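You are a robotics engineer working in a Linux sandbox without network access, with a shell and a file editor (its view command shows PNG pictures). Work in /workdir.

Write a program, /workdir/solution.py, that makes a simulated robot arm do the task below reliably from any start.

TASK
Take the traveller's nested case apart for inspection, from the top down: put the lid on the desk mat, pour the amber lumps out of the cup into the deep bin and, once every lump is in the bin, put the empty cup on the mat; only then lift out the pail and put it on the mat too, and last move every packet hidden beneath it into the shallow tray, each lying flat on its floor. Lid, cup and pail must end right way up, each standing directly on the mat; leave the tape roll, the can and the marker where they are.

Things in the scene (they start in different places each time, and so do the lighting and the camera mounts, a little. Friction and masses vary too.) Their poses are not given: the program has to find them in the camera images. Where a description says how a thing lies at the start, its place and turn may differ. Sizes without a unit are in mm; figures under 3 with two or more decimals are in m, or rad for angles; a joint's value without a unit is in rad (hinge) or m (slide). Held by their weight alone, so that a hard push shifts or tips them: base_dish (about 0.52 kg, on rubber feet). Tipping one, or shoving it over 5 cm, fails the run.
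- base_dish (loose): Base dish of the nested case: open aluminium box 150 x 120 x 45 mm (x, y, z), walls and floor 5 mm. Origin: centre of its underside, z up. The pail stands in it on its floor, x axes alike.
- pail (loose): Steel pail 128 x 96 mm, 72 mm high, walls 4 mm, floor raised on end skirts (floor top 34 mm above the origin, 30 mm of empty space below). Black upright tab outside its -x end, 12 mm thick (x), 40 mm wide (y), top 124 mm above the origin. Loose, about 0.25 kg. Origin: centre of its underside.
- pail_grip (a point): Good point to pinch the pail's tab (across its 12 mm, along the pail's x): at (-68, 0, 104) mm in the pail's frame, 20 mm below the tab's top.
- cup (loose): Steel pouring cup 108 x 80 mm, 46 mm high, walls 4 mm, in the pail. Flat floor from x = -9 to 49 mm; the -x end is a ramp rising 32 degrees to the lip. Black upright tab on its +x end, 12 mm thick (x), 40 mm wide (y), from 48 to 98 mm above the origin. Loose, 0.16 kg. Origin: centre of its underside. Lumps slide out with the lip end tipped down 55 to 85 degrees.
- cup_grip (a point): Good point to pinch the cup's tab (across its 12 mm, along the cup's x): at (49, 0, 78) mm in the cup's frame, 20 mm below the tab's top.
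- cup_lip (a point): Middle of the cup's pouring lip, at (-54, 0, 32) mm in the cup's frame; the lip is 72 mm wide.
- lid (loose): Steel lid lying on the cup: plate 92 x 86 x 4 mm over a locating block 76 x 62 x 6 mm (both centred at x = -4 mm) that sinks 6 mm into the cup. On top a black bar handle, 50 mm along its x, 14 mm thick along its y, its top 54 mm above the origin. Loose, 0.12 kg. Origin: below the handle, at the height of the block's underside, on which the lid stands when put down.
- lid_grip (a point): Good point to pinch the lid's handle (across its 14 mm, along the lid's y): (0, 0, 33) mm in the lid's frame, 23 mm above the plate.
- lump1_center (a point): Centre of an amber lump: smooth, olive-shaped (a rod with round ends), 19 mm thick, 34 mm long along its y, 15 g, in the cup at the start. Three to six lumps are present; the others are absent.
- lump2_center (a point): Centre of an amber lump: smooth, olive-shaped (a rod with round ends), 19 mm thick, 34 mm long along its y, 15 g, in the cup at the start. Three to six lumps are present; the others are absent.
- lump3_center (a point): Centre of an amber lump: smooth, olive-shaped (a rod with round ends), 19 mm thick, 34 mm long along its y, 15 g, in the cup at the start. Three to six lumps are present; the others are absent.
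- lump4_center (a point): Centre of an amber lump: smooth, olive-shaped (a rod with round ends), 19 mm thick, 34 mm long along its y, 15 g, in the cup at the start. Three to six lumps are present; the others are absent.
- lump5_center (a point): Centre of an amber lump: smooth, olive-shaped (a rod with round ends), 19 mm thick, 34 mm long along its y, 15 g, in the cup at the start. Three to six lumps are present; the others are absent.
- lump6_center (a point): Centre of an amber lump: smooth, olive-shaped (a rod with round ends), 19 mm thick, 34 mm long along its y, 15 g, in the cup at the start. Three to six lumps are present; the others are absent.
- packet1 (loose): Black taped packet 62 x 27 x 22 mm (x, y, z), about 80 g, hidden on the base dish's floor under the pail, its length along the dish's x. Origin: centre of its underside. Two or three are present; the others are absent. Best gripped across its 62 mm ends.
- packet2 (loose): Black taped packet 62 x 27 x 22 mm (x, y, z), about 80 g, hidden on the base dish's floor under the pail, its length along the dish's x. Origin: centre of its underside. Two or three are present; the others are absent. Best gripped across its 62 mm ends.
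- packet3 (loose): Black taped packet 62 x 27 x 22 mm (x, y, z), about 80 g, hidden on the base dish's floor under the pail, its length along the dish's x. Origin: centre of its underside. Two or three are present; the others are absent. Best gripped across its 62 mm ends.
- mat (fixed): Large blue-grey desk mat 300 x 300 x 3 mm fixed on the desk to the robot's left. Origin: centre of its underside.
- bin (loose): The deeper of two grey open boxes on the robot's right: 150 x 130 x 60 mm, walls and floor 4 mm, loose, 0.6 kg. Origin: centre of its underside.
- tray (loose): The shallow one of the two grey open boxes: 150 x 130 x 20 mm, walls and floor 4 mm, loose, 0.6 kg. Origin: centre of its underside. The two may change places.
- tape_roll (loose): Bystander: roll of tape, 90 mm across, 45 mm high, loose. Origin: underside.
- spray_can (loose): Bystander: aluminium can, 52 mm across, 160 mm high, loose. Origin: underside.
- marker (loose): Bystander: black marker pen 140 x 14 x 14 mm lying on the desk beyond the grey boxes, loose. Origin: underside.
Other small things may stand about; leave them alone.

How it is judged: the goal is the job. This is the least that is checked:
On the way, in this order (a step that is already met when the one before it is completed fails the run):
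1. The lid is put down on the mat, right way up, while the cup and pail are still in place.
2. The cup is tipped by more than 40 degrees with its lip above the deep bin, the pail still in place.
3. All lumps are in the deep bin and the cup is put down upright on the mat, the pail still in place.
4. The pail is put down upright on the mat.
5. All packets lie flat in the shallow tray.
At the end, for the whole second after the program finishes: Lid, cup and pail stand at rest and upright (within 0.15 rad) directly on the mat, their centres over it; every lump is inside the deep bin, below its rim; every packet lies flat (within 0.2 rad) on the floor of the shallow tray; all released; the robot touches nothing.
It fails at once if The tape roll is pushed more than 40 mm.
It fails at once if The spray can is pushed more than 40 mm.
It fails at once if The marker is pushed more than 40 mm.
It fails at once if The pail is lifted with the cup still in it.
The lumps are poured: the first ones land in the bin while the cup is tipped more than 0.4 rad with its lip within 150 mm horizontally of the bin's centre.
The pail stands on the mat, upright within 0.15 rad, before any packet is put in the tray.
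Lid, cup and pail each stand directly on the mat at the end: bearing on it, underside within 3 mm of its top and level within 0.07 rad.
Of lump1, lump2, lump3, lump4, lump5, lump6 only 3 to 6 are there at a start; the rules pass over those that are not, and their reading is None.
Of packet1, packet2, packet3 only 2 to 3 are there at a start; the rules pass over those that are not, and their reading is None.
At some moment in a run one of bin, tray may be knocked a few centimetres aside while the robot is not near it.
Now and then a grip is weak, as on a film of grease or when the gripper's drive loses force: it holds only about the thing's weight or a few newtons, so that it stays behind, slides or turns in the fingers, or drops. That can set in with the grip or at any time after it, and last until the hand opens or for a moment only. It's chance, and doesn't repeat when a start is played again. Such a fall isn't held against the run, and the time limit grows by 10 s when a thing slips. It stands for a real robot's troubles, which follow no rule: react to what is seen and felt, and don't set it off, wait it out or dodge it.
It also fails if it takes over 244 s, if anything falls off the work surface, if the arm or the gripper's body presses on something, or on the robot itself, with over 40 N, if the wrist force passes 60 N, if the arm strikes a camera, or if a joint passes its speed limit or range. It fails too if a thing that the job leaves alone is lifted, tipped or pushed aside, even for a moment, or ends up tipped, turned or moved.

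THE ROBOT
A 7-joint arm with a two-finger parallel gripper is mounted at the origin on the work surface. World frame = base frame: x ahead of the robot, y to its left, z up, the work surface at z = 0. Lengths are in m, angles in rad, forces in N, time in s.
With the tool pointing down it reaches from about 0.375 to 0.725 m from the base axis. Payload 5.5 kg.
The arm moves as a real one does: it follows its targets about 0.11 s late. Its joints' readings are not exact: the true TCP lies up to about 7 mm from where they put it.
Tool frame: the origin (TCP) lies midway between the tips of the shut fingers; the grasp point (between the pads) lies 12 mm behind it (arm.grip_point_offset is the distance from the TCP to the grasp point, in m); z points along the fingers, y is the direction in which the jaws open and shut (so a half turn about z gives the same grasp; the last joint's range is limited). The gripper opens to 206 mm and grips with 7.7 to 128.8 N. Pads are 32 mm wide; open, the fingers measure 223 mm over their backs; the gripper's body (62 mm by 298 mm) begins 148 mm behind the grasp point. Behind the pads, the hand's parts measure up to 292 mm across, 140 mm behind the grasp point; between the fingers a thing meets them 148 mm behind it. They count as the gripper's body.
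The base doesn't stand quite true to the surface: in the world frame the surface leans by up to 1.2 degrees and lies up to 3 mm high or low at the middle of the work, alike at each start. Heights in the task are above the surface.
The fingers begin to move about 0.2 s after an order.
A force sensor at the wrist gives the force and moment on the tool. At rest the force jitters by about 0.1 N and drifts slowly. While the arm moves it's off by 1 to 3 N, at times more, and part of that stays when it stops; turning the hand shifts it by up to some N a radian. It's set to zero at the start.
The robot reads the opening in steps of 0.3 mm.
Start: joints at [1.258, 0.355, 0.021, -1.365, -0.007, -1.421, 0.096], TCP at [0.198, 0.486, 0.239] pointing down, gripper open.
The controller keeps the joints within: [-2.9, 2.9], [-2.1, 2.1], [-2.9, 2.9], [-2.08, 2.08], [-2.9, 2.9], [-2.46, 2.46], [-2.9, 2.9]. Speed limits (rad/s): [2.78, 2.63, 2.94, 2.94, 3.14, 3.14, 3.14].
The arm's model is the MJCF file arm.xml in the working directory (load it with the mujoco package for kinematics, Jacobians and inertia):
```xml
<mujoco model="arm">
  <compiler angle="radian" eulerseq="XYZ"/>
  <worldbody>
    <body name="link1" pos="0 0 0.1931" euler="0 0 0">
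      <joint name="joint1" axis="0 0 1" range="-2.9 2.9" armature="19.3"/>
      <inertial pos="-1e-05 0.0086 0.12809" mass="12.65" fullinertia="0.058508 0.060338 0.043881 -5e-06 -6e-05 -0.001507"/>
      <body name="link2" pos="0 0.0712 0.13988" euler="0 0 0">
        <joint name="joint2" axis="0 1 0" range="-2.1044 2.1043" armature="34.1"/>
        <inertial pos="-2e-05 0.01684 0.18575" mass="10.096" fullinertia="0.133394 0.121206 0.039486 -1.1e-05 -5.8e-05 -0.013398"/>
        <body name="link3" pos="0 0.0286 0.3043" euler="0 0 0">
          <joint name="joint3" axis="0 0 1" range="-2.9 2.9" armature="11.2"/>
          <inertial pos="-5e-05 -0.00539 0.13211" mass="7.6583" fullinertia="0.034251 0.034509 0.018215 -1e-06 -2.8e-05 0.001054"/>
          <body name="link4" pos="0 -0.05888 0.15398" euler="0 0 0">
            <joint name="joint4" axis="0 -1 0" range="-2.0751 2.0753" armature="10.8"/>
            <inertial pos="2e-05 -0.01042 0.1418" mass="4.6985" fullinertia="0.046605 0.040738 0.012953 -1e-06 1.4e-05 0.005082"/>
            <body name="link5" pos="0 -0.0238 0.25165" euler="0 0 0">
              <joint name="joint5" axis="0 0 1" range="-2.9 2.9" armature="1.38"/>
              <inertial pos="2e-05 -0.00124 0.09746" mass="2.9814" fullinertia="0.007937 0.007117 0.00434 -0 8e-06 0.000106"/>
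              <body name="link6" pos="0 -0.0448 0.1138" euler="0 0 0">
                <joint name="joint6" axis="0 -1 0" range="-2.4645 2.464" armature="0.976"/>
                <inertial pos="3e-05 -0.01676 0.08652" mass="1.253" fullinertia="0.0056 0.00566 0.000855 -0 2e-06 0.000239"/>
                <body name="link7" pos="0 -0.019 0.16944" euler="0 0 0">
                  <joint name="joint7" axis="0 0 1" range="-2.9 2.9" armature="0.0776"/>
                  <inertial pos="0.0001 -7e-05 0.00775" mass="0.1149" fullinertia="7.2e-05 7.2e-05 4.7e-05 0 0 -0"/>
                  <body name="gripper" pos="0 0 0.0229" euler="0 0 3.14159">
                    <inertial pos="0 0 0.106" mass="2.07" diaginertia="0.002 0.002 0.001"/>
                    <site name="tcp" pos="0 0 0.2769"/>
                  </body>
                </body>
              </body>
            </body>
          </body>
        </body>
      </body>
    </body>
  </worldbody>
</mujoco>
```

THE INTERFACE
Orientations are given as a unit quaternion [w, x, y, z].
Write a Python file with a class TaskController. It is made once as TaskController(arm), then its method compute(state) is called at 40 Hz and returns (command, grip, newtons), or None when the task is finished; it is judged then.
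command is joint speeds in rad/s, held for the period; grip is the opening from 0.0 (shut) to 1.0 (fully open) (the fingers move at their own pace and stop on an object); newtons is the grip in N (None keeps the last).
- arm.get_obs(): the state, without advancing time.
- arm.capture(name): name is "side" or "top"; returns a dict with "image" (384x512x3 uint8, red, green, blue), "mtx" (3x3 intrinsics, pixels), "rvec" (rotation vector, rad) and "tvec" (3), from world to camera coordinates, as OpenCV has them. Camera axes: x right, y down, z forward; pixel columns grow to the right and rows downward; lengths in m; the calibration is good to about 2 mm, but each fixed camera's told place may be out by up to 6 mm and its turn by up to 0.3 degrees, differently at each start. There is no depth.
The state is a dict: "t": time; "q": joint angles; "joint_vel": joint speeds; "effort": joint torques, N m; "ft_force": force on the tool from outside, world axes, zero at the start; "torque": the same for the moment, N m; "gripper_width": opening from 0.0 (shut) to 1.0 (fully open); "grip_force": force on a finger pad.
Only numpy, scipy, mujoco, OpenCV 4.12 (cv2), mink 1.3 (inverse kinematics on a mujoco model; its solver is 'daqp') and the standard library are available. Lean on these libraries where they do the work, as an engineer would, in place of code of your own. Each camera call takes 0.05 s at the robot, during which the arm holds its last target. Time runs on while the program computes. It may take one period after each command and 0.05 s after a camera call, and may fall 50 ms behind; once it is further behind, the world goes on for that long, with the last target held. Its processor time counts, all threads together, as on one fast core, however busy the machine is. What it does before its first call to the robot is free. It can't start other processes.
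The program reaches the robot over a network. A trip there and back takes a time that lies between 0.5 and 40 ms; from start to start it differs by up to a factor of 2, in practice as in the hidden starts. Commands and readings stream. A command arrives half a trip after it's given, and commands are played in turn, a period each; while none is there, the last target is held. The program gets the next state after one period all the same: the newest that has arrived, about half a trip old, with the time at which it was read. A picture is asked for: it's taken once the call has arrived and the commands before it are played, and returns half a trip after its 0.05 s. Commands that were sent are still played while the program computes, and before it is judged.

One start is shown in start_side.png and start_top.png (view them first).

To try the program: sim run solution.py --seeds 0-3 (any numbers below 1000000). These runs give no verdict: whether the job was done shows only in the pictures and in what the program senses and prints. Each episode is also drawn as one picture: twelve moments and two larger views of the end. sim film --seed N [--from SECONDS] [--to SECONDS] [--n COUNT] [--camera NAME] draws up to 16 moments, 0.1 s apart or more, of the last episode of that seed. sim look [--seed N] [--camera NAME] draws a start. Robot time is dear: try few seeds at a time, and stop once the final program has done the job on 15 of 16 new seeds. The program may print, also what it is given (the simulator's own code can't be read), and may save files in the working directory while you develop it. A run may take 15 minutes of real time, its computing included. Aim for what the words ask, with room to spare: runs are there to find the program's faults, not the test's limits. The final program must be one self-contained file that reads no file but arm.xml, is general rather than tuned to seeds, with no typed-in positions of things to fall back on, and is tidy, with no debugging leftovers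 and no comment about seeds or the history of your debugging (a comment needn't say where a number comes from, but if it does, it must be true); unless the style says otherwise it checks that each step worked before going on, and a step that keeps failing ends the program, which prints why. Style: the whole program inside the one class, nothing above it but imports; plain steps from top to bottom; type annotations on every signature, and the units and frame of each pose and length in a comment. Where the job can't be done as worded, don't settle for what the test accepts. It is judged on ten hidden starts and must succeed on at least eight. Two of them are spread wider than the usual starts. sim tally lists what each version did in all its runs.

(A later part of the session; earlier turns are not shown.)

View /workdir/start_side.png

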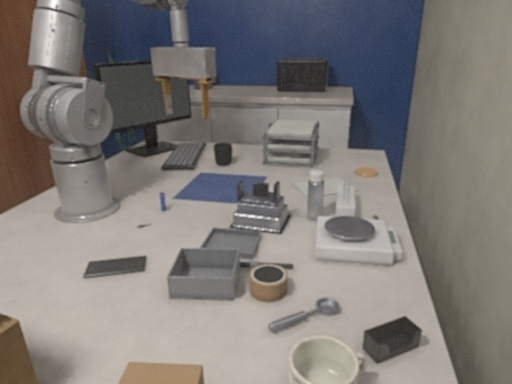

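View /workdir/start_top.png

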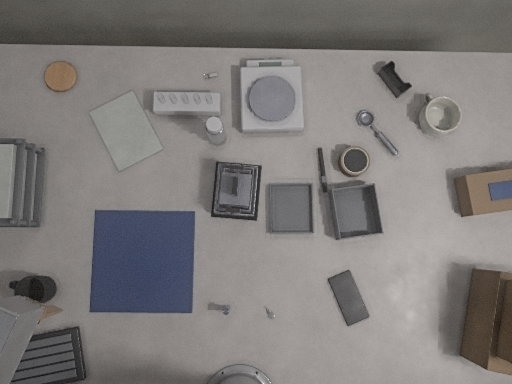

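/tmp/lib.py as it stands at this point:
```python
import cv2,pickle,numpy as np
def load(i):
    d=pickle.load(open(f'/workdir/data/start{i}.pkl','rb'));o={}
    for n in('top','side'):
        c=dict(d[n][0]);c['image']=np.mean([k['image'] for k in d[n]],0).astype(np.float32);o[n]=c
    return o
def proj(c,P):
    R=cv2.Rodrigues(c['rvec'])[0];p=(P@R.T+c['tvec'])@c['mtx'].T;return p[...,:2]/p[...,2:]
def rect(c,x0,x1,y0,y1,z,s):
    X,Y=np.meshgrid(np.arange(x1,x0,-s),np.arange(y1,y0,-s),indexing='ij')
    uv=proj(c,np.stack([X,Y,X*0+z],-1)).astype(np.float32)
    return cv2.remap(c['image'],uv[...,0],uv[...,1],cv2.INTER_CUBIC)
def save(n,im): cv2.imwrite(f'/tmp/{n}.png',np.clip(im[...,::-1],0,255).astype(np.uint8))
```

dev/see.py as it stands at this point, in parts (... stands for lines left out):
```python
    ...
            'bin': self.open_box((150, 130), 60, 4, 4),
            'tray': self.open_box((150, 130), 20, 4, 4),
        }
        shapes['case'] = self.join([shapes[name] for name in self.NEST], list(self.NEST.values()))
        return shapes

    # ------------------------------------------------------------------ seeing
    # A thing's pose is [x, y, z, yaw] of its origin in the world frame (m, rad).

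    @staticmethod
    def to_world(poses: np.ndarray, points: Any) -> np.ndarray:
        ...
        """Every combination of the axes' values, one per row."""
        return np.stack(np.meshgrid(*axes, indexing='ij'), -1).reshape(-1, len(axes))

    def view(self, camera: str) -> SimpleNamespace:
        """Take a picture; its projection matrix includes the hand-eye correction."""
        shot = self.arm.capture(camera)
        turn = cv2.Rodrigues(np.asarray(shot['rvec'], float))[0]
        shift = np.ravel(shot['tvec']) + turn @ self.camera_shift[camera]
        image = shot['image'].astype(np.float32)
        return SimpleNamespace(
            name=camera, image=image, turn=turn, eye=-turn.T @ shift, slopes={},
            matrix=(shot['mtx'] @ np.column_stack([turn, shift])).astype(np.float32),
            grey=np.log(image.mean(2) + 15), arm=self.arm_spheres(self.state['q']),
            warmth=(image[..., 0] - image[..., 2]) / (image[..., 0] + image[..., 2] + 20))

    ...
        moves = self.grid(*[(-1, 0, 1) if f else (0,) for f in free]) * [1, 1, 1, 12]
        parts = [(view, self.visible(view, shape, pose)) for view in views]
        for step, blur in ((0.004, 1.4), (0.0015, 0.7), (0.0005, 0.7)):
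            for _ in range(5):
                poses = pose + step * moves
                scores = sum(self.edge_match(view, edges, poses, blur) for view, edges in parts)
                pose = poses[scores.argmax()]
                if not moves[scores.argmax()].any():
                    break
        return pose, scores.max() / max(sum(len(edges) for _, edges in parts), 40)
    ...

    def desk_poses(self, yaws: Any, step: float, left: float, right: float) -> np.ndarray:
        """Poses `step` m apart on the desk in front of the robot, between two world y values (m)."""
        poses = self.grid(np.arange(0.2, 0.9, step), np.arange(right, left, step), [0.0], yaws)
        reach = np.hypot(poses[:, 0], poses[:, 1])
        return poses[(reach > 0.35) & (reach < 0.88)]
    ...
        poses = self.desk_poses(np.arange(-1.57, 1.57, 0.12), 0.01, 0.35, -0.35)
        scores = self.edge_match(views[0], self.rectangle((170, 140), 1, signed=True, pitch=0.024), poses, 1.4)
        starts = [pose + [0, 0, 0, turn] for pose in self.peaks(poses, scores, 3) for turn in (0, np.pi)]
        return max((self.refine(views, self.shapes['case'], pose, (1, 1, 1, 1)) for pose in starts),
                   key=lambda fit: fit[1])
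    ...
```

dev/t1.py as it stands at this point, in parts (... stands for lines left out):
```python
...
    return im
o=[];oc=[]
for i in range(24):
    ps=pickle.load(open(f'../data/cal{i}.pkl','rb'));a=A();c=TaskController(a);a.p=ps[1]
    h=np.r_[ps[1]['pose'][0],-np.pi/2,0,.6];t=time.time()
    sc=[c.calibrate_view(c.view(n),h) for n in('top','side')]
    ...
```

```bash
cd /workdir/dev; cat > head.py <<'E'
from types import SimpleNamespace
from typing import Any, Generator, Optional

import cv2
import mink
import mujoco
import numpy as np
from scipy.spatial.transform import Rotation


class TaskController:
    """Takes the nested case apart: lid, cup (poured out), pail, packets.

    Lengths are in m, angles in rad, forces in N and places in the world frame, unless a comment says otherwise.
    A thing's pose is [x, y, z, yaw] of its origin. A hand pose is [x, y, z, yaw, tip, lean]: the TCP, the
    heading of the jaw axis, and turns about the tool's x and y axes away from pointing straight down.
    Steps that move the arm are generators, which yield one joint target per control period.
    """

    Steps = Generator[np.ndarray, None, Any]

    class Failure(Exception):
        """The job cannot go on."""

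    class Mishap(Exception):
        """One try went wrong; the step looks again and retries."""

    RATE = 40  # Hz
    TRIES = 4
    STROKE = 0.206  # m, the gripper's full opening
    CREEP = 0.008  # m/s, slow enough to stop on a hard contact
    CLEAR = 0.21  # m, world z at which the TCP passes over everything
    CORNERS = ((1, 1), (-1, 1), (-1, -1), (1, -1))
    CONTRAST = {'grey': 0.1, 'warmth': 0.05}  # slope per pixel that counts as half an edge
    # Height of each part's origin in the closed case (m, dish frame).
    NEST = {'dish': 0.0, 'pail': 0.005, 'cup': 0.039, 'lid': 0.079}
    # Bounding boxes: centre x, half length, half width, height (m, thing's frame).
    BODY = {'dish': (0, 0.075, 0.06, 0.045), 'pail': (-0.005, 0.069, 0.048, 0.124), 'cup': (0, 0.055, 0.04, 0.098),
            'lid': (-0.004, 0.046, 0.043, 0.054), 'bin': (0, 0.075, 0.065, 0.06), 'tray': (0, 0.075, 0.065, 0.02),
            'can': (0, 0.026, 0.026, 0.16), 'packet': (0, 0.031, 0.0135, 0.022), 'lump': (0, 0.017, 0.0095, 0.019)}
    # TCP (m) and jaw heading (rad) in the thing's frame; gripped width and opening (m); force (N).
    GRASP = {'lid': SimpleNamespace(tcp=(0, 0, 0.019), yaw=np.pi / 2, width=0.014, opening=0.046, force=25),
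             'cup': SimpleNamespace(tcp=(0.049, 0, 0.057), yaw=0, width=0.012, opening=0.038, force=40),
             'pail': SimpleNamespace(tcp=(-0.068, 0, 0.083), yaw=0, width=0.012, opening=0.038, force=40),
             'packet': SimpleNamespace(tcp=(0, 0, 0.008), yaw=0, width=0.062, opening=0.082, force=25),
             'lump': SimpleNamespace(tcp=(0, 0, 0.005), yaw=np.pi / 2, width=0.019, opening=0.04, force=15)}

    def __init__(self, arm: Any) -> None:
        cv2.setNumThreads(1)
        self.arm = arm
        self.model = mujoco.MjModel.from_xml_path('arm.xml')
        self.kinematics = mink.Configuration(self.model)
        self.tcp_task = mink.FrameTask('tcp', 'site', position_cost=1.0, orientation_cost=0.3)
        self.elbow_task = mink.PostureTask(self.model, cost=[1e-4, 1e-4, 1e-2, 1e-4, 1e-4, 1e-4, 1e-4])
        self.limits = [mink.ConfigurationLimit(self.model, min_distance_from_limits=0.03)]
        self.shapes = self.build_shapes()
        self.camera_shift = {'top': np.zeros(3), 'side': np.zeros(3)}  # m, world: hand-eye corrections
        self.poses: dict = {}  # last known pose of each thing
        self.held: Optional[str] = None
        self.opening, self.force = self.STROKE, 20.0  # gripper orders, m and N
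        self.state: dict = {}
        self.joints: Optional[np.ndarray] = None  # rad, the last joint target
        self.hand = np.zeros(6)  # the last hand pose target
        self.steps = self.job()

    def compute(self, state: dict) -> Optional[tuple]:
        """Advance the job by one control period."""
        self.state = state
        if self.joints is None:
            self.joints = np.array(state['q'])
            self.hand = self.measured_hand()
        try:
            target = next(self.steps)
        except StopIteration:
            return None
        except (self.Failure, self.Mishap) as reason:
            print(f'Stopped at {state["t"]:.1f} s: {reason}')
            return None
        speeds, self.joints = (target - self.joints) * self.RATE, target
        return speeds, self.opening / self.STROKE, self.force

E
cat > job.py <<'E'
    # ------------------------------------------------------------------ the job

    def job(self) -> Steps:
        """The whole task, from the top down."""
        yield from self.survey()
        yield from self.move_to_mat('lid')
        yield from self.empty_cup()
        yield from self.move_to_mat('pail')
        yield from self.move_packets()
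        self.say('done')

    def say(self, text: str) -> None:
        """Print a line of progress."""
        print(f'{self.state["t"]:6.1f} s  {text}')

    def survey(self) -> Steps:
        """Align both cameras with the arm by showing them the fingers, then find everything."""
        views = [self.view('top'), self.view('side')]
        self.opening = 0.0
        yield from self.move(np.array([0.63, views[0].eye[1], self.CLEAR, -np.pi / 2, 0, 0.6]))
        yield from self.wait(0.4)
        for view in views:
            if self.calibrate_view(self.view(view.name), self.measured_hand()) < 0.15:
                raise self.Failure(f'the {view.name} camera does not see the fingers')
        views = [self.view(view.name, view) for view in views]
        self.first_views = views
        case = self.checked('case', self.find_case(views))
        self.desk = case[2]  # m, world z of the desk near the case
        self.poses.update({name: case + [0, 0, z, 0] for name, z in self.NEST.items()})
        poses = self.desk_poses(np.arange(-1.57, 1.57, 0.12), 0.01, 0.1, -0.7)
        for name, other in (('bin', 'dish'), ('tray', 'bin')):
            poses = poses[np.linalg.norm(poses[:, :2] - self.poses[other][:2], axis=1) > 0.115]
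            pose = self.checked(name, self.find_box(views, name, poses))
            self.poses[name] = self.refine(views, self.shapes[name], pose, (1, 1, 1, 1))[0]
        self.poses['can'] = self.checked('can', self.find_can(views))
        self.mat = self.find_mat(views[0])

    def checked(self, name: str, fit: tuple) -> np.ndarray:
        """The pose of a fit, if its score shows that the thing was really seen."""
        if fit[1] < 0.22:
            raise self.Failure(f'cannot find the {name}')
        return fit[0]

    def move_to_mat(self, name: str) -> Steps:
        """Put the lid or the pail on the mat, and see that it stands there."""
        for _ in range(self.TRIES):
            try:
                spot = self.mat_spot(name)
                yield from self.pick(name, self.poses[name], spot)
                yield from self.carry(spot)
                yield from self.set_down(spot, 0.011)
                yield from self.locate(name, 0.02)
            except self.Mishap as reason:
                yield from self.recover(reason)
                yield from self.locate(name, 0.18)
            if self.on_mat(name):
                self.say(f'the {name} stands on the mat')
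                return
        raise self.Failure(f'the {name} is not on the mat after {self.TRIES} tries')

    def empty_cup(self) -> Steps:
        """Pour the lumps into the bin and put the cup on the mat."""
        for _ in range(self.TRIES):
            try:
                spot = self.mat_spot('cup')
                heading, jaw = self.plan_pour()
                yield from self.pick('cup', self.poses['cup'], spot, jaw)
                yield from self.pour(heading)
                yield from self.carry(spot)
                self.view('top')
                yield from self.set_down(spot, 0.011)
                yield from self.locate('cup', 0.02)
            except self.Mishap as reason:
                yield from self.recover(reason)
                yield from self.locate('cup', 0.18)
            if self.on_mat('cup'):
                self.say('the cup stands on the mat')
                return
        raise self.Failure(f'the cup is not emptied and on the mat after {self.TRIES} tries')

    def move_packets(self) -> Steps:
        """Move the packets, one at a time, until all of them lie in the tray."""
        for _ in range(3 + self.TRIES):
            views = yield from self.look(self.poses['dish'], self.poses['tray'])
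            self.track_boxes(views)
            self.poses['dish'] = self.refine(views, self.shapes['dish'], self.poses['dish'])[0]
            waiting = self.find_packets(views[0], self.poses['dish'], (0.045, 0.044), 0.005)
            placed = self.find_packets(views[0], self.poses['tray'], (0.06, 0.05), 0.004)
            self.say(f'{len(waiting)} waiting, {len(placed)} placed')
            if not waiting:
                return
            try:
                packet, offset = self.next_packet(waiting)
                spot = self.tray_spot(placed)
                yield from self.pick('packet', packet, spot, offset=offset)
                yield from self.carry(spot)
                if self.track_boxes([self.view('top'), self.view('side')]):
                    spot = self.tray_spot(placed)
                    yield from self.carry(spot)
                yield from self.set_down(spot, 0.005)
            except self.Mishap as reason:
                yield from self.recover(reason)
        raise self.Failure('the packets are not all in the tray')

    def recover(self, reason: Exception) -> Steps:
        """After a mishap: note where the thing was last felt, let go and rise clear."""
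        self.say(f'{reason}; looking again')
        if self.held:
            self.poses[self.held] = self.held_pose(self.measured_hand())
            self.opening, self.held = self.GRASP[self.held].opening, None
        yield from self.wait(0.6)
        yield from self.move(self.raised(self.hand, self.CLEAR), speed=0.12)

    # ------------------------------------------------------------------ handling

    @staticmethod
    def raised(pose: np.ndarray, z: float) -> np.ndarray:
        """The same pose at world height z (m)."""
        return np.array([*pose[:2], z, *pose[3:]])

    @staticmethod
    def wrap(angle: Any, period: float = 2 * np.pi) -> Any:
        """The equivalent angle (rad) nearest to zero."""
        return (angle + period / 2) % period - period / 2

    @staticmethod
    def wrist_turn(hand: np.ndarray) -> float:
        """Roughly the last joint's angle (rad) for a hand pose that points down."""
        return np.arctan2(hand[1], hand[0]) - hand[3] - np.pi / 2

    def hand_for(self, pose: np.ndarray) -> np.ndarray:
        """The hand pose that puts the held thing at a pose."""
        return np.array([*self.to_world(pose, self.grasp[:3])[0], pose[3] + self.grasp[3], 0, 0])

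    def held_pose(self, hand: np.ndarray) -> np.ndarray:
        """The pose of the held thing for a hand pose."""
        return np.array([*self.to_world(hand[:4] - [0, 0, 0, self.grasp[3]], -self.grasp[:3])[0],
                         hand[3] - self.grasp[3]])

    def pick(self, name: str, pose: np.ndarray, goal: np.ndarray, jaw: Optional[float] = None,
             offset: float = 0.0) -> Steps:
        """Grip a thing, the pads `offset` m along its y axis, with the wrist free to turn on to the goal pose."""
        grasp = self.GRASP[name]
        tcp = np.add(grasp.tcp, [0, offset, 0])
        options = []
        for heading in grasp.yaw + np.pi * np.arange(-3, 4) if jaw is None else [jaw]:
            self.grasp = np.array([*tcp, heading])  # the hand's [x, y, z, yaw] in the thing's frame
            turn = max(abs(self.wrist_turn(self.hand_for(p))) for p in (pose, goal))
            options.append((10 * max(turn - 2.4, 0) + abs(pose[3] + heading - self.hand[3]), heading))
        self.grasp = np.array([*tcp, min(options)[1]])
        hand = self.hand_for(pose)
        hand[4] = self.tip_over_can(hand)
        self.opening = grasp.opening
        top = pose[2] + self.BODY[name][3]
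        careful = max(top, self.desk + 0.045) + 0.006 if name in ('packet', 'lump') else hand[2] + 0.004
        yield from self.travel(self.raised(hand, max(top, careful) + 0.025))
        if (yield from self.move(self.raised(hand, careful), hand, speed=(0.05, self.CREEP), guard=5)):
            raise self.Mishap(f'the fingers met something on the way to the {name}')
        self.opening, self.force = 0.0, grasp.force
        yield from self.wait(0.65)
        if abs(self.state['gripper_width'] * self.STROKE - grasp.width) > 0.005:
            self.opening = grasp.opening
            raise self.Mishap(f'the fingers missed the {name}')
        self.held = name
        self.poses.pop(name, None)

    def tip_over_can(self, hand: np.ndarray) -> float:
        """The tip (rad) that lifts the end of the gripper's body over the can during a low grasp."""
        can = self.to_local(hand[:4], self.poses['can'][:3] + [0, 0, self.BODY['can'][3]])[0]
        if abs(can[0]) > 0.19 or abs(can[1]) > 0.08 or can[2] < 0.13:
            return 0.0
        return -0.1 * np.sign(can[0])

    def carry(self, goal: np.ndarray) -> Steps:
        """Lift the held thing and bring it over a goal pose, no higher than the things on the way require."""
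        start = self.held_pose(self.hand)
        height = self.carry_height(start, goal)
        if height > start[2] + 0.005:
            yield from self.move(self.raised(self.hand, self.hand[2] + height - start[2]), speed=0.08)
            self.view('side')
        yield from self.move(self.hand_for(self.raised(goal, height)), speed=0.28)

    def carry_height(self, start: np.ndarray, goal: np.ndarray) -> float:
        """World z (m) at which the held thing's underside clears everything between two poses."""
        centre, length, width, _ = self.BODY[self.held]
        if self.held in ('packet', 'lump'):
            length, width = length + 0.02, width + 0.02
        rim = self.grid(centre + np.linspace(-length, length, 5), np.linspace(-width, width, 5), [0])
        swept = self.to_world(self.line(start, goal, 25), rim).reshape(-1, 3)
        tops = [pose[2] + self.BODY[name][3] for name, pose in self.poses.items()
                if self.gap(name, pose, swept).min() < 0.012]
        return max(tops + [self.desk + 0.045]) + 0.018

    def gap(self, name: str, pose: np.ndarray, points: np.ndarray) -> np.ndarray:
        """Level distance (m) from world points (N, 3) to a thing's bounding box; negative inside."""
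        centre, length, width, _ = self.BODY[name]
        return (np.abs(self.to_local(pose, points)[:, :2] - [centre, 0]) - [length, width]).max(1)

    def set_down(self, goal: np.ndarray, doubt: float) -> Steps:
        """Lower the held thing until it is felt to stand, within `doubt` m of the goal's height; let go."""
        name, hand = self.held, self.hand_for(goal)
        self.force = 12.0  # light enough for the thing to slide in the fingers before the wrist is overloaded
        yield from self.wait(0.25)
        yield from self.move(self.raised(hand, hand[2] + doubt + 0.003), self.raised(hand, hand[2] - doubt),
                             speed=(0.06, self.CREEP), guard=4.5)
        self.poses[name] = self.held_pose(self.measured_hand())
        self.opening, self.held = self.GRASP[name].width + 0.016, None
        yield from self.wait(0.55)
        yield from self.move(self.raised(self.hand, goal[2] + self.BODY[name][3] + 0.015), speed=0.1)
        if name not in self.NEST:
            del self.poses[name]

    # ------------------------------------------------------------------ pouring

    def pour_path(self, heading: float) -> list:
        """Hand poses that tip the held cup, at yaw `heading`, about the lower edge of its lip end over the bin."""
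        pivot = self.to_world(np.array([*self.poses['bin'][:3], heading]), [0.048, 0, 0.072])[0]
        side = -np.cos(self.grasp[3])  # +1 if the tool's y axis points to the lip
        path = []
        for tip, rise in ((0, 0.075), (0.25, 0.035), (0.5, 0), (0.7, 0), (0.9, 0), (1.05, 0), (1.19, 0)):
            arm = Rotation.from_euler('ZY', [heading, -tip]).apply(self.grasp[:3] + [0.054, 0, 0])
            path.append(np.array([*(pivot + arm + [0, 0, rise]), heading + self.grasp[3], side * tip, 0]))
        return path

    def plan_pour(self) -> tuple:
        """The cup's yaw for pouring and the jaw heading in its frame (rad) that leave the most room."""
        cup, options = self.poses['cup'], []
        parts = np.vstack([self.grid([-0.035, 0.035], np.linspace(-0.15, 0.15, 7), [-0.15, -0.2, -0.26]),
                           self.grid([-0.06, 0.06], [-0.06, 0.06], [-0.35, -0.47])])  # m, tool frame
        for jaw, turn in self.grid(np.pi * np.arange(-3, 4), np.arange(-3.0, 3.01, 0.25)):
            self.grasp = np.array([*self.GRASP['cup'].tcp, jaw])
            start, path = self.hand_for(cup), self.pour_path(cup[3] + turn)
            if max(abs(self.wrist_turn(start)), abs(self.wrist_turn(path[0]))) > 2.6:
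                continue
            rear = self.grid([-0.04, 0, 0.04], [0, -0.05 * np.cos(jaw)], [self.grasp[2]])  # the cup's underside
            points = np.vstack([hand[:3] + np.vstack([parts, rear]) @ self.rotation(hand).T for hand in path])
            room = min(np.maximum(self.gap(name, pose, points), points[:, 2] - pose[2] - self.BODY[name][3]).min()
                       for name, pose in self.poses.items() if name not in ('cup', 'bin'))
            low = points[points[:, 2] < 0.2]
            room = min(room, np.hypot(*points[:, :2].T).min() - 0.22, 0.78 - np.hypot(*low[:, :2].T).max())
            options.append((0.003 * abs(turn) - min(room, 0.04), room, cup[3] + turn, jaw))
        for _, room, heading, jaw in sorted(options):
            self.grasp = np.array([*self.GRASP['cup'].tcp, jaw])
            start = self.raised(self.hand_for(cup), self.CLEAR)
            joints = self.solve([self.hand, start] + self.pour_path(heading), coarse=True)[1]
            if room > 0.008 and joints is not None and self.comfortable(joints[-6:]):
                return heading, jaw
        raise self.Failure('there is no room to tip the cup over the bin')

    def comfortable(self, joints: np.ndarray) -> bool:
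        """Whether joint vectors (N, 7; rad) stay well off the limits, the stretched elbow and the straight wrist."""
        return bool((np.abs(joints) < self.model.jnt_range[:, 1] - 0.12).all()
                    and np.abs(joints[:, [3, 5]]).min() > 0.35)

    def pour(self, heading: float) -> Steps:
        """Bring the held cup over the bin, tip it slowly, and bring it level again."""
        for _ in range(self.TRIES):
            path = self.pour_path(heading)
            yield from self.carry(self.held_pose(path[0]))
            yield from self.wait(0.2)
            if not self.track_boxes([self.view('top'), self.view('side')]):
                break
        yield from self.move(*path, speed=0.1, turn_rate=0.45)
        yield from self.wait(0.8)
        yield from self.move(*path[-2::-1], speed=0.2, turn_rate=1.0)

    # ------------------------------------------------------------------ choosing places

    def mat_spot(self, name: str) -> np.ndarray:
        """A pose on the mat for a thing, leaving the most room to it and to those that follow."""
        mat, names = self.mat.pose, ['lid', 'cup', 'pail']
        choices = []
        for other in names[names.index(name):]:
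            yaw = self.poses[other][3] + self.wrap(mat[3] - self.poses[other][3], np.pi)
            places = self.grid(*[np.arange(-0.096, 0.097, 0.012)] * 2, [0])  # m, mat frame
            poses = np.column_stack([self.to_world(mat, places), np.full(len(places), yaw)])
            room = self.mat_room(other, poses, names[:names.index(name)] + ['dish', 'can'])
            reach = np.hypot(*self.to_world(poses, self.GRASP[other].tcp)[:, 0, :2].T)
            room = np.minimum(room, np.minimum(reach - 0.385, 0.75 - reach))
            if other == 'lid':  # keeps the low, wide hand from reaching past the mat's far side
                room = np.minimum(room, 0.04 - places[:, 1])
            best = np.argsort(-room)[:110]
            choices.append((other, places[best], poses[best], room[best]))
        shape = [len(choice[3]) for choice in choices]
        picks = np.ix_(*map(range, shape))
        score = np.full(shape, 0.03)
        for k, (other, places, _, room) in enumerate(choices):
            score = np.minimum(score, room[picks[k]])
            for j, (earlier, earlier_places, _, _) in enumerate(choices[:k]):
                apart = np.abs(places[picks[k]] - earlier_places[picks[j]])[..., :2]
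                score = np.minimum(score, 0.8 * (apart - self.BODY[other][1:3] - self.BODY[earlier][1:3]).max(-1))
        if score.max() < 0.002:
            raise self.Failure(f'there is no room on the mat for the {name}')
        score = score - 0.02 * choices[-1][1][picks[-1], 1]  # the pail, coming last, should have the short way
        return choices[0][2][np.unravel_index(score.argmax(), shape)[0]]

    def mat_room(self, name: str, poses: np.ndarray, others: list) -> np.ndarray:
        """For each pose, the distance (m) from a thing's footprint to the bare mat's edge or to other things."""
        centre, length, width, _ = self.BODY[name]
        points = self.to_world(poses, self.grid(centre + np.linspace(-length, length, 7),
                                                np.linspace(-width, width, 5), [0]))
        cells = ((points[..., 1::-1] - self.mat.corner[::-1]) / self.mat.cell).astype(np.float32)
        room = cv2.remap(self.mat.room, cells, None, cv2.INTER_LINEAR, borderMode=cv2.BORDER_REPLICATE)
        for other in others:
            room = np.minimum(room, 0.8 * self.gap(other, self.poses[other], points.reshape(-1, 3)).reshape(room.shape))
        return room.min(1)

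    def on_mat(self, name: str) -> bool:
        """Whether the whole footprint of a thing, as last seen, is on the mat."""
        pose = self.poses[name]
        return pose[2] < self.desk + 0.018 and self.mat_room(name, pose[None], [])[0] > 0

    def next_packet(self, packets: list) -> tuple:
        """The packet, and the pads' offset along its y axis (m), with the most room beside the fingers."""
        options = []
        for k, packet in enumerate(packets):
            for offset in np.arange(-0.006, 0.0061, 0.0005):
                pads = self.to_world(packet, self.grid([-0.031, 0.031], [offset - 0.016, offset + 0.016], [0]))
                room = [0.055 - np.abs(self.to_local(self.poses['dish'], pads)[:, 1]).max() - 0.001]
                room += [np.abs(self.to_local(other, pads)[:, 1]).min() - 0.0135
                         for other in packets[:k] + packets[k + 1:]]
                options.append((min(*room, 0.008) - 0.1 * abs(offset), k, offset))
        _, k, offset = max(options)
        return packets[k], offset

    def tray_spot(self, placed: list) -> np.ndarray:
        """A pose on the tray's floor, in a row with the packets already there."""
        tray = self.poses['tray']
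        rows = self.to_world(tray, [(0, y, 0.004) for y in (-0.037, 0, 0.037)])
        free = [row for row in rows if all(np.linalg.norm(row[:2] - p[:2]) > 0.025 for p in placed)]
        return np.array([*free[0], self.wrap(tray[3], np.pi)])

    # ------------------------------------------------------------------ moving

    @staticmethod
    def rotation(hand: np.ndarray) -> np.ndarray:
        """The tool's axes in the world frame (3, 3) for a hand pose."""
        down = Rotation.from_euler('ZY', [hand[3] - np.pi / 2, np.pi])
        return (down * Rotation.from_euler('XY', hand[4:6])).as_matrix()

    def tool(self, joints: np.ndarray) -> tuple:
        """The TCP (m, world) and the tool's axes for joint angles (rad)."""
        self.kinematics.update(joints)
        data = self.kinematics.data
        return data.site_xpos[0].copy(), data.site_xmat[0].reshape(3, 3).copy()

    def measured_hand(self) -> np.ndarray:
        """The hand pose according to the joints' readings."""
        tcp, axes = self.tool(self.state['q'])
        yaw = self.hand[3] + self.wrap(np.arctan2(axes[1, 1], axes[0, 1]) - self.hand[3])
        return np.array([*tcp, yaw, -np.arcsin(axes[2, 1]), np.arctan2(axes[2, 0], -axes[2, 2])])

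    def arm_spheres(self, joints: np.ndarray) -> np.ndarray:
        """Spheres [x, y, z, radius] (m, world) that cover the arm at the given joint angles (rad)."""
        tcp, axes = self.tool(joints)
        links = self.kinematics.data.xpos[2:]
        chains = [(a, b, r) for a, b, r in zip(links, links[1:], (0.11, 0.1, 0.085, 0.07, 0.055, 0.045))]
        half = self.opening / 2 + 0.005 if self.held is None else self.GRASP[self.held].width / 2 + 0.005
        for a, b, r in (((0, -0.13, -0.18), (0, 0.13, -0.18), 0.05), ((0, -0.13, -0.24), (0, 0.13, -0.24), 0.05),
                        ((0, half, -0.01), (0, half, -0.14), 0.02), ((0, -half, -0.01), (0, -half, -0.14), 0.02)):
            chains.append((tcp + axes @ a, tcp + axes @ b, r))
        return np.vstack([np.linspace([*a, r], [*b, r], 7) for a, b, r in chains])

    @staticmethod
    def line(start: np.ndarray, goal: np.ndarray, count: int) -> np.ndarray:
        """Poses on the straight way between two, pushed outwards where that would pass close to the base."""
        poses = np.linspace(start, goal, count)
        reach = np.hypot(poses[:, 0], poses[:, 1])
        least = np.linspace(min(reach[0], 0.42), min(reach[-1], 0.42), count)
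        poses[:, :2] *= np.maximum(least / reach, 1)[:, None]
        return poses

    def solve(self, waypoints: list, coarse: bool = False) -> tuple:
        """Closely spaced hand poses through the waypoints, their joint angles (None if out of reach), their legs."""
        hands, legs, joints = [waypoints[0]], [0], [self.joints]
        for leg, (a, b) in enumerate(zip(waypoints, waypoints[1:])):
            steps = max(np.linalg.norm(b[:3] - a[:3]) / 0.015, np.abs(b[3:] - a[3:]).max() / 0.06)
            some = self.line(a, b, int(steps / (4 if coarse else 1)) + 2)[1:]
            hands += list(some)
            legs += [leg] * len(some)
        self.kinematics.update(self.joints)
        for hand in hands[1:]:
            turn = mink.SO3.from_matrix(self.rotation(hand))
            self.tcp_task.set_target(mink.SE3.from_rotation_and_translation(turn, hand[:3]))
            self.elbow_task.set_target(joints[-1] * [1, 1, 0.9, 1, 1, 1, 1])
            for _ in range(3):
                step = mink.solve_ik(self.kinematics, [self.tcp_task, self.elbow_task], 1.0, 'daqp',
                                     damping=1e-5, limits=self.limits)
                self.kinematics.integrate_inplace(step, 1.0)
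            error = self.tcp_task.compute_error(self.kinematics)
            if np.linalg.norm(error[:3]) > 0.004 or np.linalg.norm(error[3:]) > 0.05:
                return np.array(hands), None, legs
            joints.append(self.kinematics.q.copy())
        return np.array(hands), np.array(joints), legs

    def move(self, *waypoints: np.ndarray, speed: Any = 0.4, turn_rate: float = 1.4, guard: float = np.inf) -> Steps:
        """Move through hand poses at `speed` (m/s, one or one per leg) and at most `turn_rate` (rad/s).

        Stops early, and returns True, when the upward force on the tool grows by `guard` N.
        """
        hands, joints, legs = self.solve([self.hand, *waypoints])
        if joints is None:
            raise self.Failure(f'cannot reach {waypoints[-1].round(3)}')
        change = np.abs(np.diff(hands, axis=0))
        spans = np.max([np.linalg.norm(change[:, :3], axis=1) / np.broadcast_to(speed, len(waypoints))[legs[1:]],
                        change[:, 3:].max(1) / turn_rate, np.abs(np.diff(joints, axis=0)).max(1) / 1.6], axis=0)
        times = np.append(0, np.cumsum(spans + 1e-6))
        window = np.hanning(20)[1:-1]
        ticks = np.arange(-len(window) + 2, times[-1] * self.RATE + len(window)) / self.RATE
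        track = np.column_stack([np.convolve(np.interp(ticks, times, column), window / window.sum(), 'valid')
                                 for column in np.hstack([joints, hands]).T])
        rest = self.state['ft_force'][2]
        for row in np.vstack([track, [track[-1]] * 5]):
            if self.state['ft_force'][2] - rest > guard:
                self.hand = self.raised(self.hand, self.measured_hand()[2] + 0.002)
                yield self.solve([self.hand, self.hand])[1][-1]
                return True
            self.hand = row[7:]
            yield row[:7]
            self.check_grip()
        return False

    def wait(self, seconds: float) -> Steps:
        """Hold still."""
        for _ in range(round(seconds * self.RATE)):
            yield self.joints
            self.check_grip()

    def check_grip(self) -> None:
        """Raise a mishap if the fingers have closed on nothing."""
        if self.held and self.state['gripper_width'] * self.STROKE < self.GRASP[self.held].width - 0.006:
            raise self.Mishap(f'the {self.held} slipped out')

    def travel(self, goal: np.ndarray) -> Steps:
        """Take the empty hand to a pose, over the top of everything."""
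        up, over = (self.raised(hand, max(hand[2], self.CLEAR)) for hand in (self.hand, goal))
        yield from self.move(up, over, goal, speed=(0.25, 0.45, 0.2))
        yield from self.wait(0.2)

    def look(self, *poses: np.ndarray, radius: float = 0.1) -> Steps:
        """Park the arm where it hides the least within `radius` m of some poses; returns both views."""
        points = np.vstack([self.to_world(pose, self.grid(*[np.linspace(-radius, radius, 5)] * 2, [0.03]))
                            for pose in poses])
        eye, options = self.first_views[0].eye, []
        folded = np.array([0, -0.04, 0, -1.83, 0, -1.35, 0])  # rad, joints for a TCP about 0.36 m from the base axis
        for bearing in np.arange(-1.0, 1.21, 0.1):
            arm = SimpleNamespace(eye=eye, arm=self.arm_spheres(folded + [bearing + 0.13, 0, 0, 0, 0, 0, 0]))
            way = abs(bearing - np.arctan2(self.hand[1], self.hand[0]))
            options.append((self.behind_arm(arm, points).mean() + 0.01 * way, bearing))
        bearing = min(options)[1]
        yield from self.travel(np.array([0.36 * np.cos(bearing), 0.36 * np.sin(bearing), 0.24,
                                         bearing - np.pi / 2, 0, 0]))
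        return [self.view('top'), self.view('side')]

E
cat > see2.py <<'E'

    def find_mat(self, view: SimpleNamespace) -> SimpleNamespace:
        """The mat's pose, and a map (cells of 3 mm in world x and y) of the distance to its bare part's edge."""
        corner, cell = np.array([0.1, -0.1]), 0.003
        points = self.grid(corner[0] + cell * np.arange(270), corner[1] + cell * np.arange(270), [self.desk])
        warmth = self.sample(view, cv2.GaussianBlur(view.warmth, (0, 0), 0.8), points.reshape(270, 270, 3))
        blue = (warmth < np.median(warmth) - 0.1).astype(np.uint8)
        blue = cv2.morphologyEx(blue, cv2.MORPH_OPEN, np.ones((3, 3), np.uint8))
        outlines = cv2.findContours(blue, cv2.RETR_EXTERNAL, cv2.CHAIN_APPROX_SIMPLE)[0]
        outline = max(outlines, key=cv2.contourArea, default=None)
        if outline is None or cv2.contourArea(outline) * cell ** 2 < 0.05:
            raise self.Failure('cannot find the mat')
        bare = cv2.drawContours(np.zeros_like(blue), [outline], 0, 1, cv2.FILLED)
        bare = cv2.morphologyEx(bare, cv2.MORPH_CLOSE, np.ones((15, 15), np.uint8))
        room = cv2.distanceTransform(bare, cv2.DIST_L2, 5) - cv2.distanceTransform(1 - bare, cv2.DIST_L2, 5)
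        centre, _, degrees = cv2.minAreaRect(outline)
        pose = np.array([*(corner + cell * np.array(centre[::-1])), self.desk + 0.003,
                         self.wrap(-np.radians(degrees), np.pi / 2)])
        return SimpleNamespace(pose=pose, room=room * cell, corner=corner, cell=cell)

    def track_boxes(self, views: list) -> bool:
        """Follow the bin and the tray if they were knocked aside; returns whether one was."""
        knocked = False
        for name in ('bin', 'tray'):
            old = self.poses[name]
            near, near_score = self.refine(views, self.shapes[name], old)
            around = old + self.grid(*[np.arange(-0.08, 0.081, 0.008)] * 2, [0], np.arange(-0.5, 0.51, 0.1))
            far, far_score = self.find_box(views, name, around)
            new, score = (far, far_score) if far_score > near_score + 0.05 else (near, near_score)
            if score > 0.22 and np.abs((new - old) / [0.007, 0.007, 1, 0.08]).max() > 1:
                self.say(f'the {name} has moved by {1000 * np.linalg.norm((new - old)[:2]):.0f} mm')
                self.poses[name], knocked = new, True
        return knocked

    def locate(self, name: str, radius: float) -> Steps:
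        """Look for the upright lid, cup or pail within `radius` m of where it was last known to be."""
        last = self.poses[name]
        views = yield from self.look(last, radius=radius + 0.06)
        turns = np.arange(-np.pi, np.pi, 0.13) if radius > 0.05 else np.arange(-0.2, 0.21, 0.1)
        poses = self.raised(last, self.desk) + self.grid(*[np.arange(-radius, radius, 0.008)] * 2, [0], turns)
        edges = self.visible(views[0], self.shapes[name], self.raised(last, self.desk))
        scores = self.edge_match(views[0], edges[::3], poses, 1.4)
        starts = self.peaks(poses, scores, 8) + [self.poses['dish'] + [0, 0, self.NEST[name], 0]] * (radius > 0.05)
        fits = [self.refine(views, self.shapes[name], pose, (1, 1, 1, 1)) for pose in starts]
        self.poses[name] = self.checked(name, max(fits, key=lambda fit: fit[1]))

    def find_packets(self, view: SimpleNamespace, box: np.ndarray, span: tuple, floor: float) -> list:
        """Poses of the packets that lie on a floor (m, box's frame) within +-span (m) of a box's origin."""
        places = self.grid(np.arange(-span[0], span[0], 0.003), np.arange(-span[1], span[1], 0.003), [floor])
        poses = np.vstack([np.column_stack([self.to_world(box, places), np.full(len(places), box[3] + turn)])
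                           for turn in np.arange(-np.pi, np.pi, np.pi / 16)])
        scores = self.packet_match(view, poses)
        found = []
        while len(found) < 3 and scores.max() > 0.3:
            pose = self.refine([view], self.shapes['packet'], poses[scores.argmax()])[0]
            found.append(np.array([*pose[:3], self.wrap(pose[3], np.pi)]))
            scores[self.gap('packet', pose, poses[:, :3]) < 0.009] = 0
        return found

    def packet_match(self, view: SimpleNamespace, poses: np.ndarray) -> np.ndarray:
        """For each pose, how much brighter (log grey) a packet's white band is than the black on both sides."""
        def greys(xs: list) -> np.ndarray:
            points = self.grid(xs, [-0.009, 0, 0.009], [0.022])  # m, packet frame
            return self.sample(view, view.grey, self.to_world(poses.astype(np.float32), points))
        band, black = greys([0.013]), greys([-0.026, -0.014, 0, 0.026])
        return (band.min(1) + band.mean(1) - black.max(1) - black.mean(1)) / 2
E
python - <<'E'
s=open('see.py').read()
s=s.replace('''    def view(self, camera: str) -> SimpleNamespace:
        """Take a picture; its projection matrix includes the hand-eye correction."""
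        shot = self.arm.capture(camera)
''','''    def view(self, camera: str, earlier: Optional[SimpleNamespace] = None) -> SimpleNamespace:
        """Take a picture, or reuse an earlier one, and attach the camera's corrected projection to it."""
        shot = earlier.shot if earlier else self.arm.capture(camera)
''').replace("name=camera, image=image,","name=camera, shot=shot, image=image,").replace("arm=self.arm_spheres(self.state['q'])","arm=earlier.arm if earlier else self.arm_spheres(self.state['q'])")
s=s.replace("poses = self.grid(np.arange(0.2, 0.9, step), np.arange(right, left, step), [0.0], yaws)","poses = self.grid(np.arange(0.2, 0.9, step), np.arange(right, left, step), [self.desk], yaws)")
s=s.replace("""        shapes['case']""","""        band = self.rectangle((14, 27), 22, 13, signed=True, pitch=0.004) * [1, 1, 1, -1, -1, -1, 1]
        black = [self.rectangle((size, 27), 22, x, signed=True, pitch=0.004) for size, x in ((37, -12.5), (11, 25.5))]
        shapes['packet'] = np.vstack([band] + black), np.zeros((0, 2, 3))
        shapes['case']""")
s=s.replace("""            for _ in range(5):
                poses = pose + step * moves""","""            for k in range(5):
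                poses = pose + step * (np.vstack([moves, 2 * moves]) if k == 0 else moves)""").replace("""                if not moves[scores.argmax()].any():""","""                if scores.argmax() == len(moves) // 2:""")
s=s.replace("    # A thing's pose is [x, y, z, yaw] of its origin in the world frame (m, rad).\n","")
open('see.py','w').write(s)
s=open('head.py').read()
s=s.replace("        self.held: Opt","        self.desk = 0.0  # m, world z of the desk near the case\n        self.held: Opt")
open('head.py','w').write(s)
s=open('job.py').read()
s=s.replace("self.desk = case[2]  # m, world z of the desk near the case","self.desk = case[2]")
open('job.py','w').write(s)
E
cat head.py job.py see.py see2.py > ../solution.py
cat > wrap.py <<'E'

import pickle, time, traceback
Base=TaskController
class TaskController(Base):
    def __init__(s,arm):
        super().__init__(arm);s.log=[];s.shots=[];s.id=f'{time.time():.4f}';print('ID',s.id)
    def view(s,camera,earlier=None):
        v=super().view(camera,earlier)
        if not earlier:
            import sys
            s.shots.append(dict(shot=v.shot,name=camera,state=s.state,who=sys._getframe(1).f_code.co_name,poses=dict(s.poses),held=s.held,hand=s.hand,grasp=getattr(s,'grasp',None),opening=s.opening))
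        return v
    def dump(s):
        pickle.dump(dict(log=s.log,shots=s.shots,shift=s.camera_shift,desk=s.desk,mat=getattr(s,'mat',None)),open(f'/workdir/data/r_{s.id}.pkl','wb'))
    def compute(s,state):
        try: r=super().compute(state)
        except Exception: traceback.print_exc();print(traceback.format_exc());r=None
        s.log.append(dict(state,hand=s.hand,held=s.held,opening=s.opening,force=s.force))
        if r is None or (np.linalg.norm(state['ft_force'])>45): s.dump()
        return r
E
cat > run.sh <<'E'
#!/bin/bash
cd /workdir; cat solution.py dev/wrap.py $2 > devrun.py; sim run devrun.py --seeds $1 > /tmp/o.txt; grep -v "ID 1" /tmp/o.txt
python - <<'P'
import re,os
for s,n in re.findall(r'seed (\d+): .*?ID ([\d.]+)',open('/tmp/o.txt').read(),re.S):
    if os.path.exists(f'data/r_{n}.pkl'): os.rename(f'data/r_{n}.pkl',f'data/run{s}.pkl')
P
E
chmod +x run.sh
cat > off.py <<'E'
import pickle,time,sys,os
os.chdir('/workdir');sys.path[:0]=['/tmp','/workdir']
from lib import save
from solution import *
np.set_printoptions(suppress=True,linewidth=200,precision=3)
class A:
    def capture(s,n): return s.p[n]
def draw(c,v,items,box,k=3):
    x,y,w,h=box;x=int(np.clip(x,0,512-w));y=int(np.clip(y,0,384-h));im=cv2.resize(v.image[y:y+h,x:x+w],None,fx=k,fy=k,interpolation=cv2.INTER_CUBIC)
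    for P in items:
        for u in c.project(v,P): cv2.circle(im,tuple(((u-[x,y]+.5)*k).astype(int)),1,(255,0,0),-1)
    return im
def around(c,v,p,items,w=80,k=4):
    u=c.project(v,np.array(p[:3]));return draw(c,v,items,(u[0]-w/2,u[1]-w/2,w,w),k)
def tile(o,n,name='a'):
    o=o+[o[0]*0]*(-len(o)%n);save(name,np.vstack([np.hstack(o[k:k+n]) for k in range(0,len(o),n)]))
def load(i):
    d=pickle.load(open(f'data/run{i}.pkl','rb'));c=TaskController(A());c.camera_shift=d['shift'];c.desk=d['desk'];c.mat=d['mat'];c.state=d['shots'][0]['state']
    c.first_views=[getv(c,s) for s in d['shots'][:2]]
    return c,d
def getv(c,s):
    c.arm.p={s['name']:s['shot']};c.state=s['state'];c.poses=dict(s['poses']);c.held=s['held'];c.hand=s['hand'];c.grasp=s['grasp'];c.opening=s['opening'];return c.view(s['name'])
E
cat > t2.py <<'E'
from off import *
o=[]
for i in range(24):
    ps=pickle.load(open(f'data/cal{i}.pkl','rb'));a=A();c=TaskController(a);a.p=ps[0];t=time.time()
    g=c.survey();c.state=ps[0]['state'];c.joints=c.state['q'];c.hand=c.measured_hand()
    for q in g: c.joints=q;a.p=ps[1];c.state=ps[1]['state']
    t1=time.time();sp={}
    for n in('lid','cup','pail'):
        sp[n]=c.mat_spot(n)
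        if n=='cup': t2=time.time();pp=c.plan_pour();J=c.solve([c.hand,c.raised(c.hand_for(c.poses['cup']),.21)]+c.pour_path(pp[0]))[1];t2=time.time()-t2
        c.poses[n]=sp[n]
    print(i,c.poses['dish'],c.poses['bin'],c.poses['tray'],c.mat.pose,np.array(pp),J[-1].round(1),np.array([t1-t,t2,time.time()-t1-t2]).round(1))
    v=c.first_views[0]
    o.append(draw(c,v,[c.to_world(p,c.visible(v,c.shapes[n],p)[::2,:3]) for n,p in c.poses.items() if n!='can'],(40,110,400,230),1.2))
tile(o,4)
print(c.tool(np.array([.13, -0.04, 0, -1.83, 0, -1.35, 0]))[0])
E
OMP_NUM_THREADS=1 python t2.py
```

View /tmp/a.png

```text
0 [0.654 0.118 0.005 0.032] [ 0.553 -0.209  0.006 -0.088] [ 0.512 -0.409  0.007  0.206] [ 0.452  0.425  0.008 -0.028] [ 0.532 -3.142] [-1.1  0.7  0.  -1.8  1.3 -1.3 -0.9] [3.7 0.1 0. ]
Traceback (most recent call last):
  File "/workdir/dev/t2.py", line 10, in <module>
    if n=='cup': t2=time.time();pp=c.plan_pour();J=c.solve([c.hand,c.raised(c.hand_for(c.poses['cup']),.21)]+c.pour_path(pp[0]))[1];t2=time.time()-t2
                                   ~~~~~~~~~~~^^
  File "/workdir/solution.py", line 330, in plan_pour
    raise self.Failure('there is no room to tip the cup over the bin')
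solution.TaskController.Failure: there is no room to tip the cup over the bin
```

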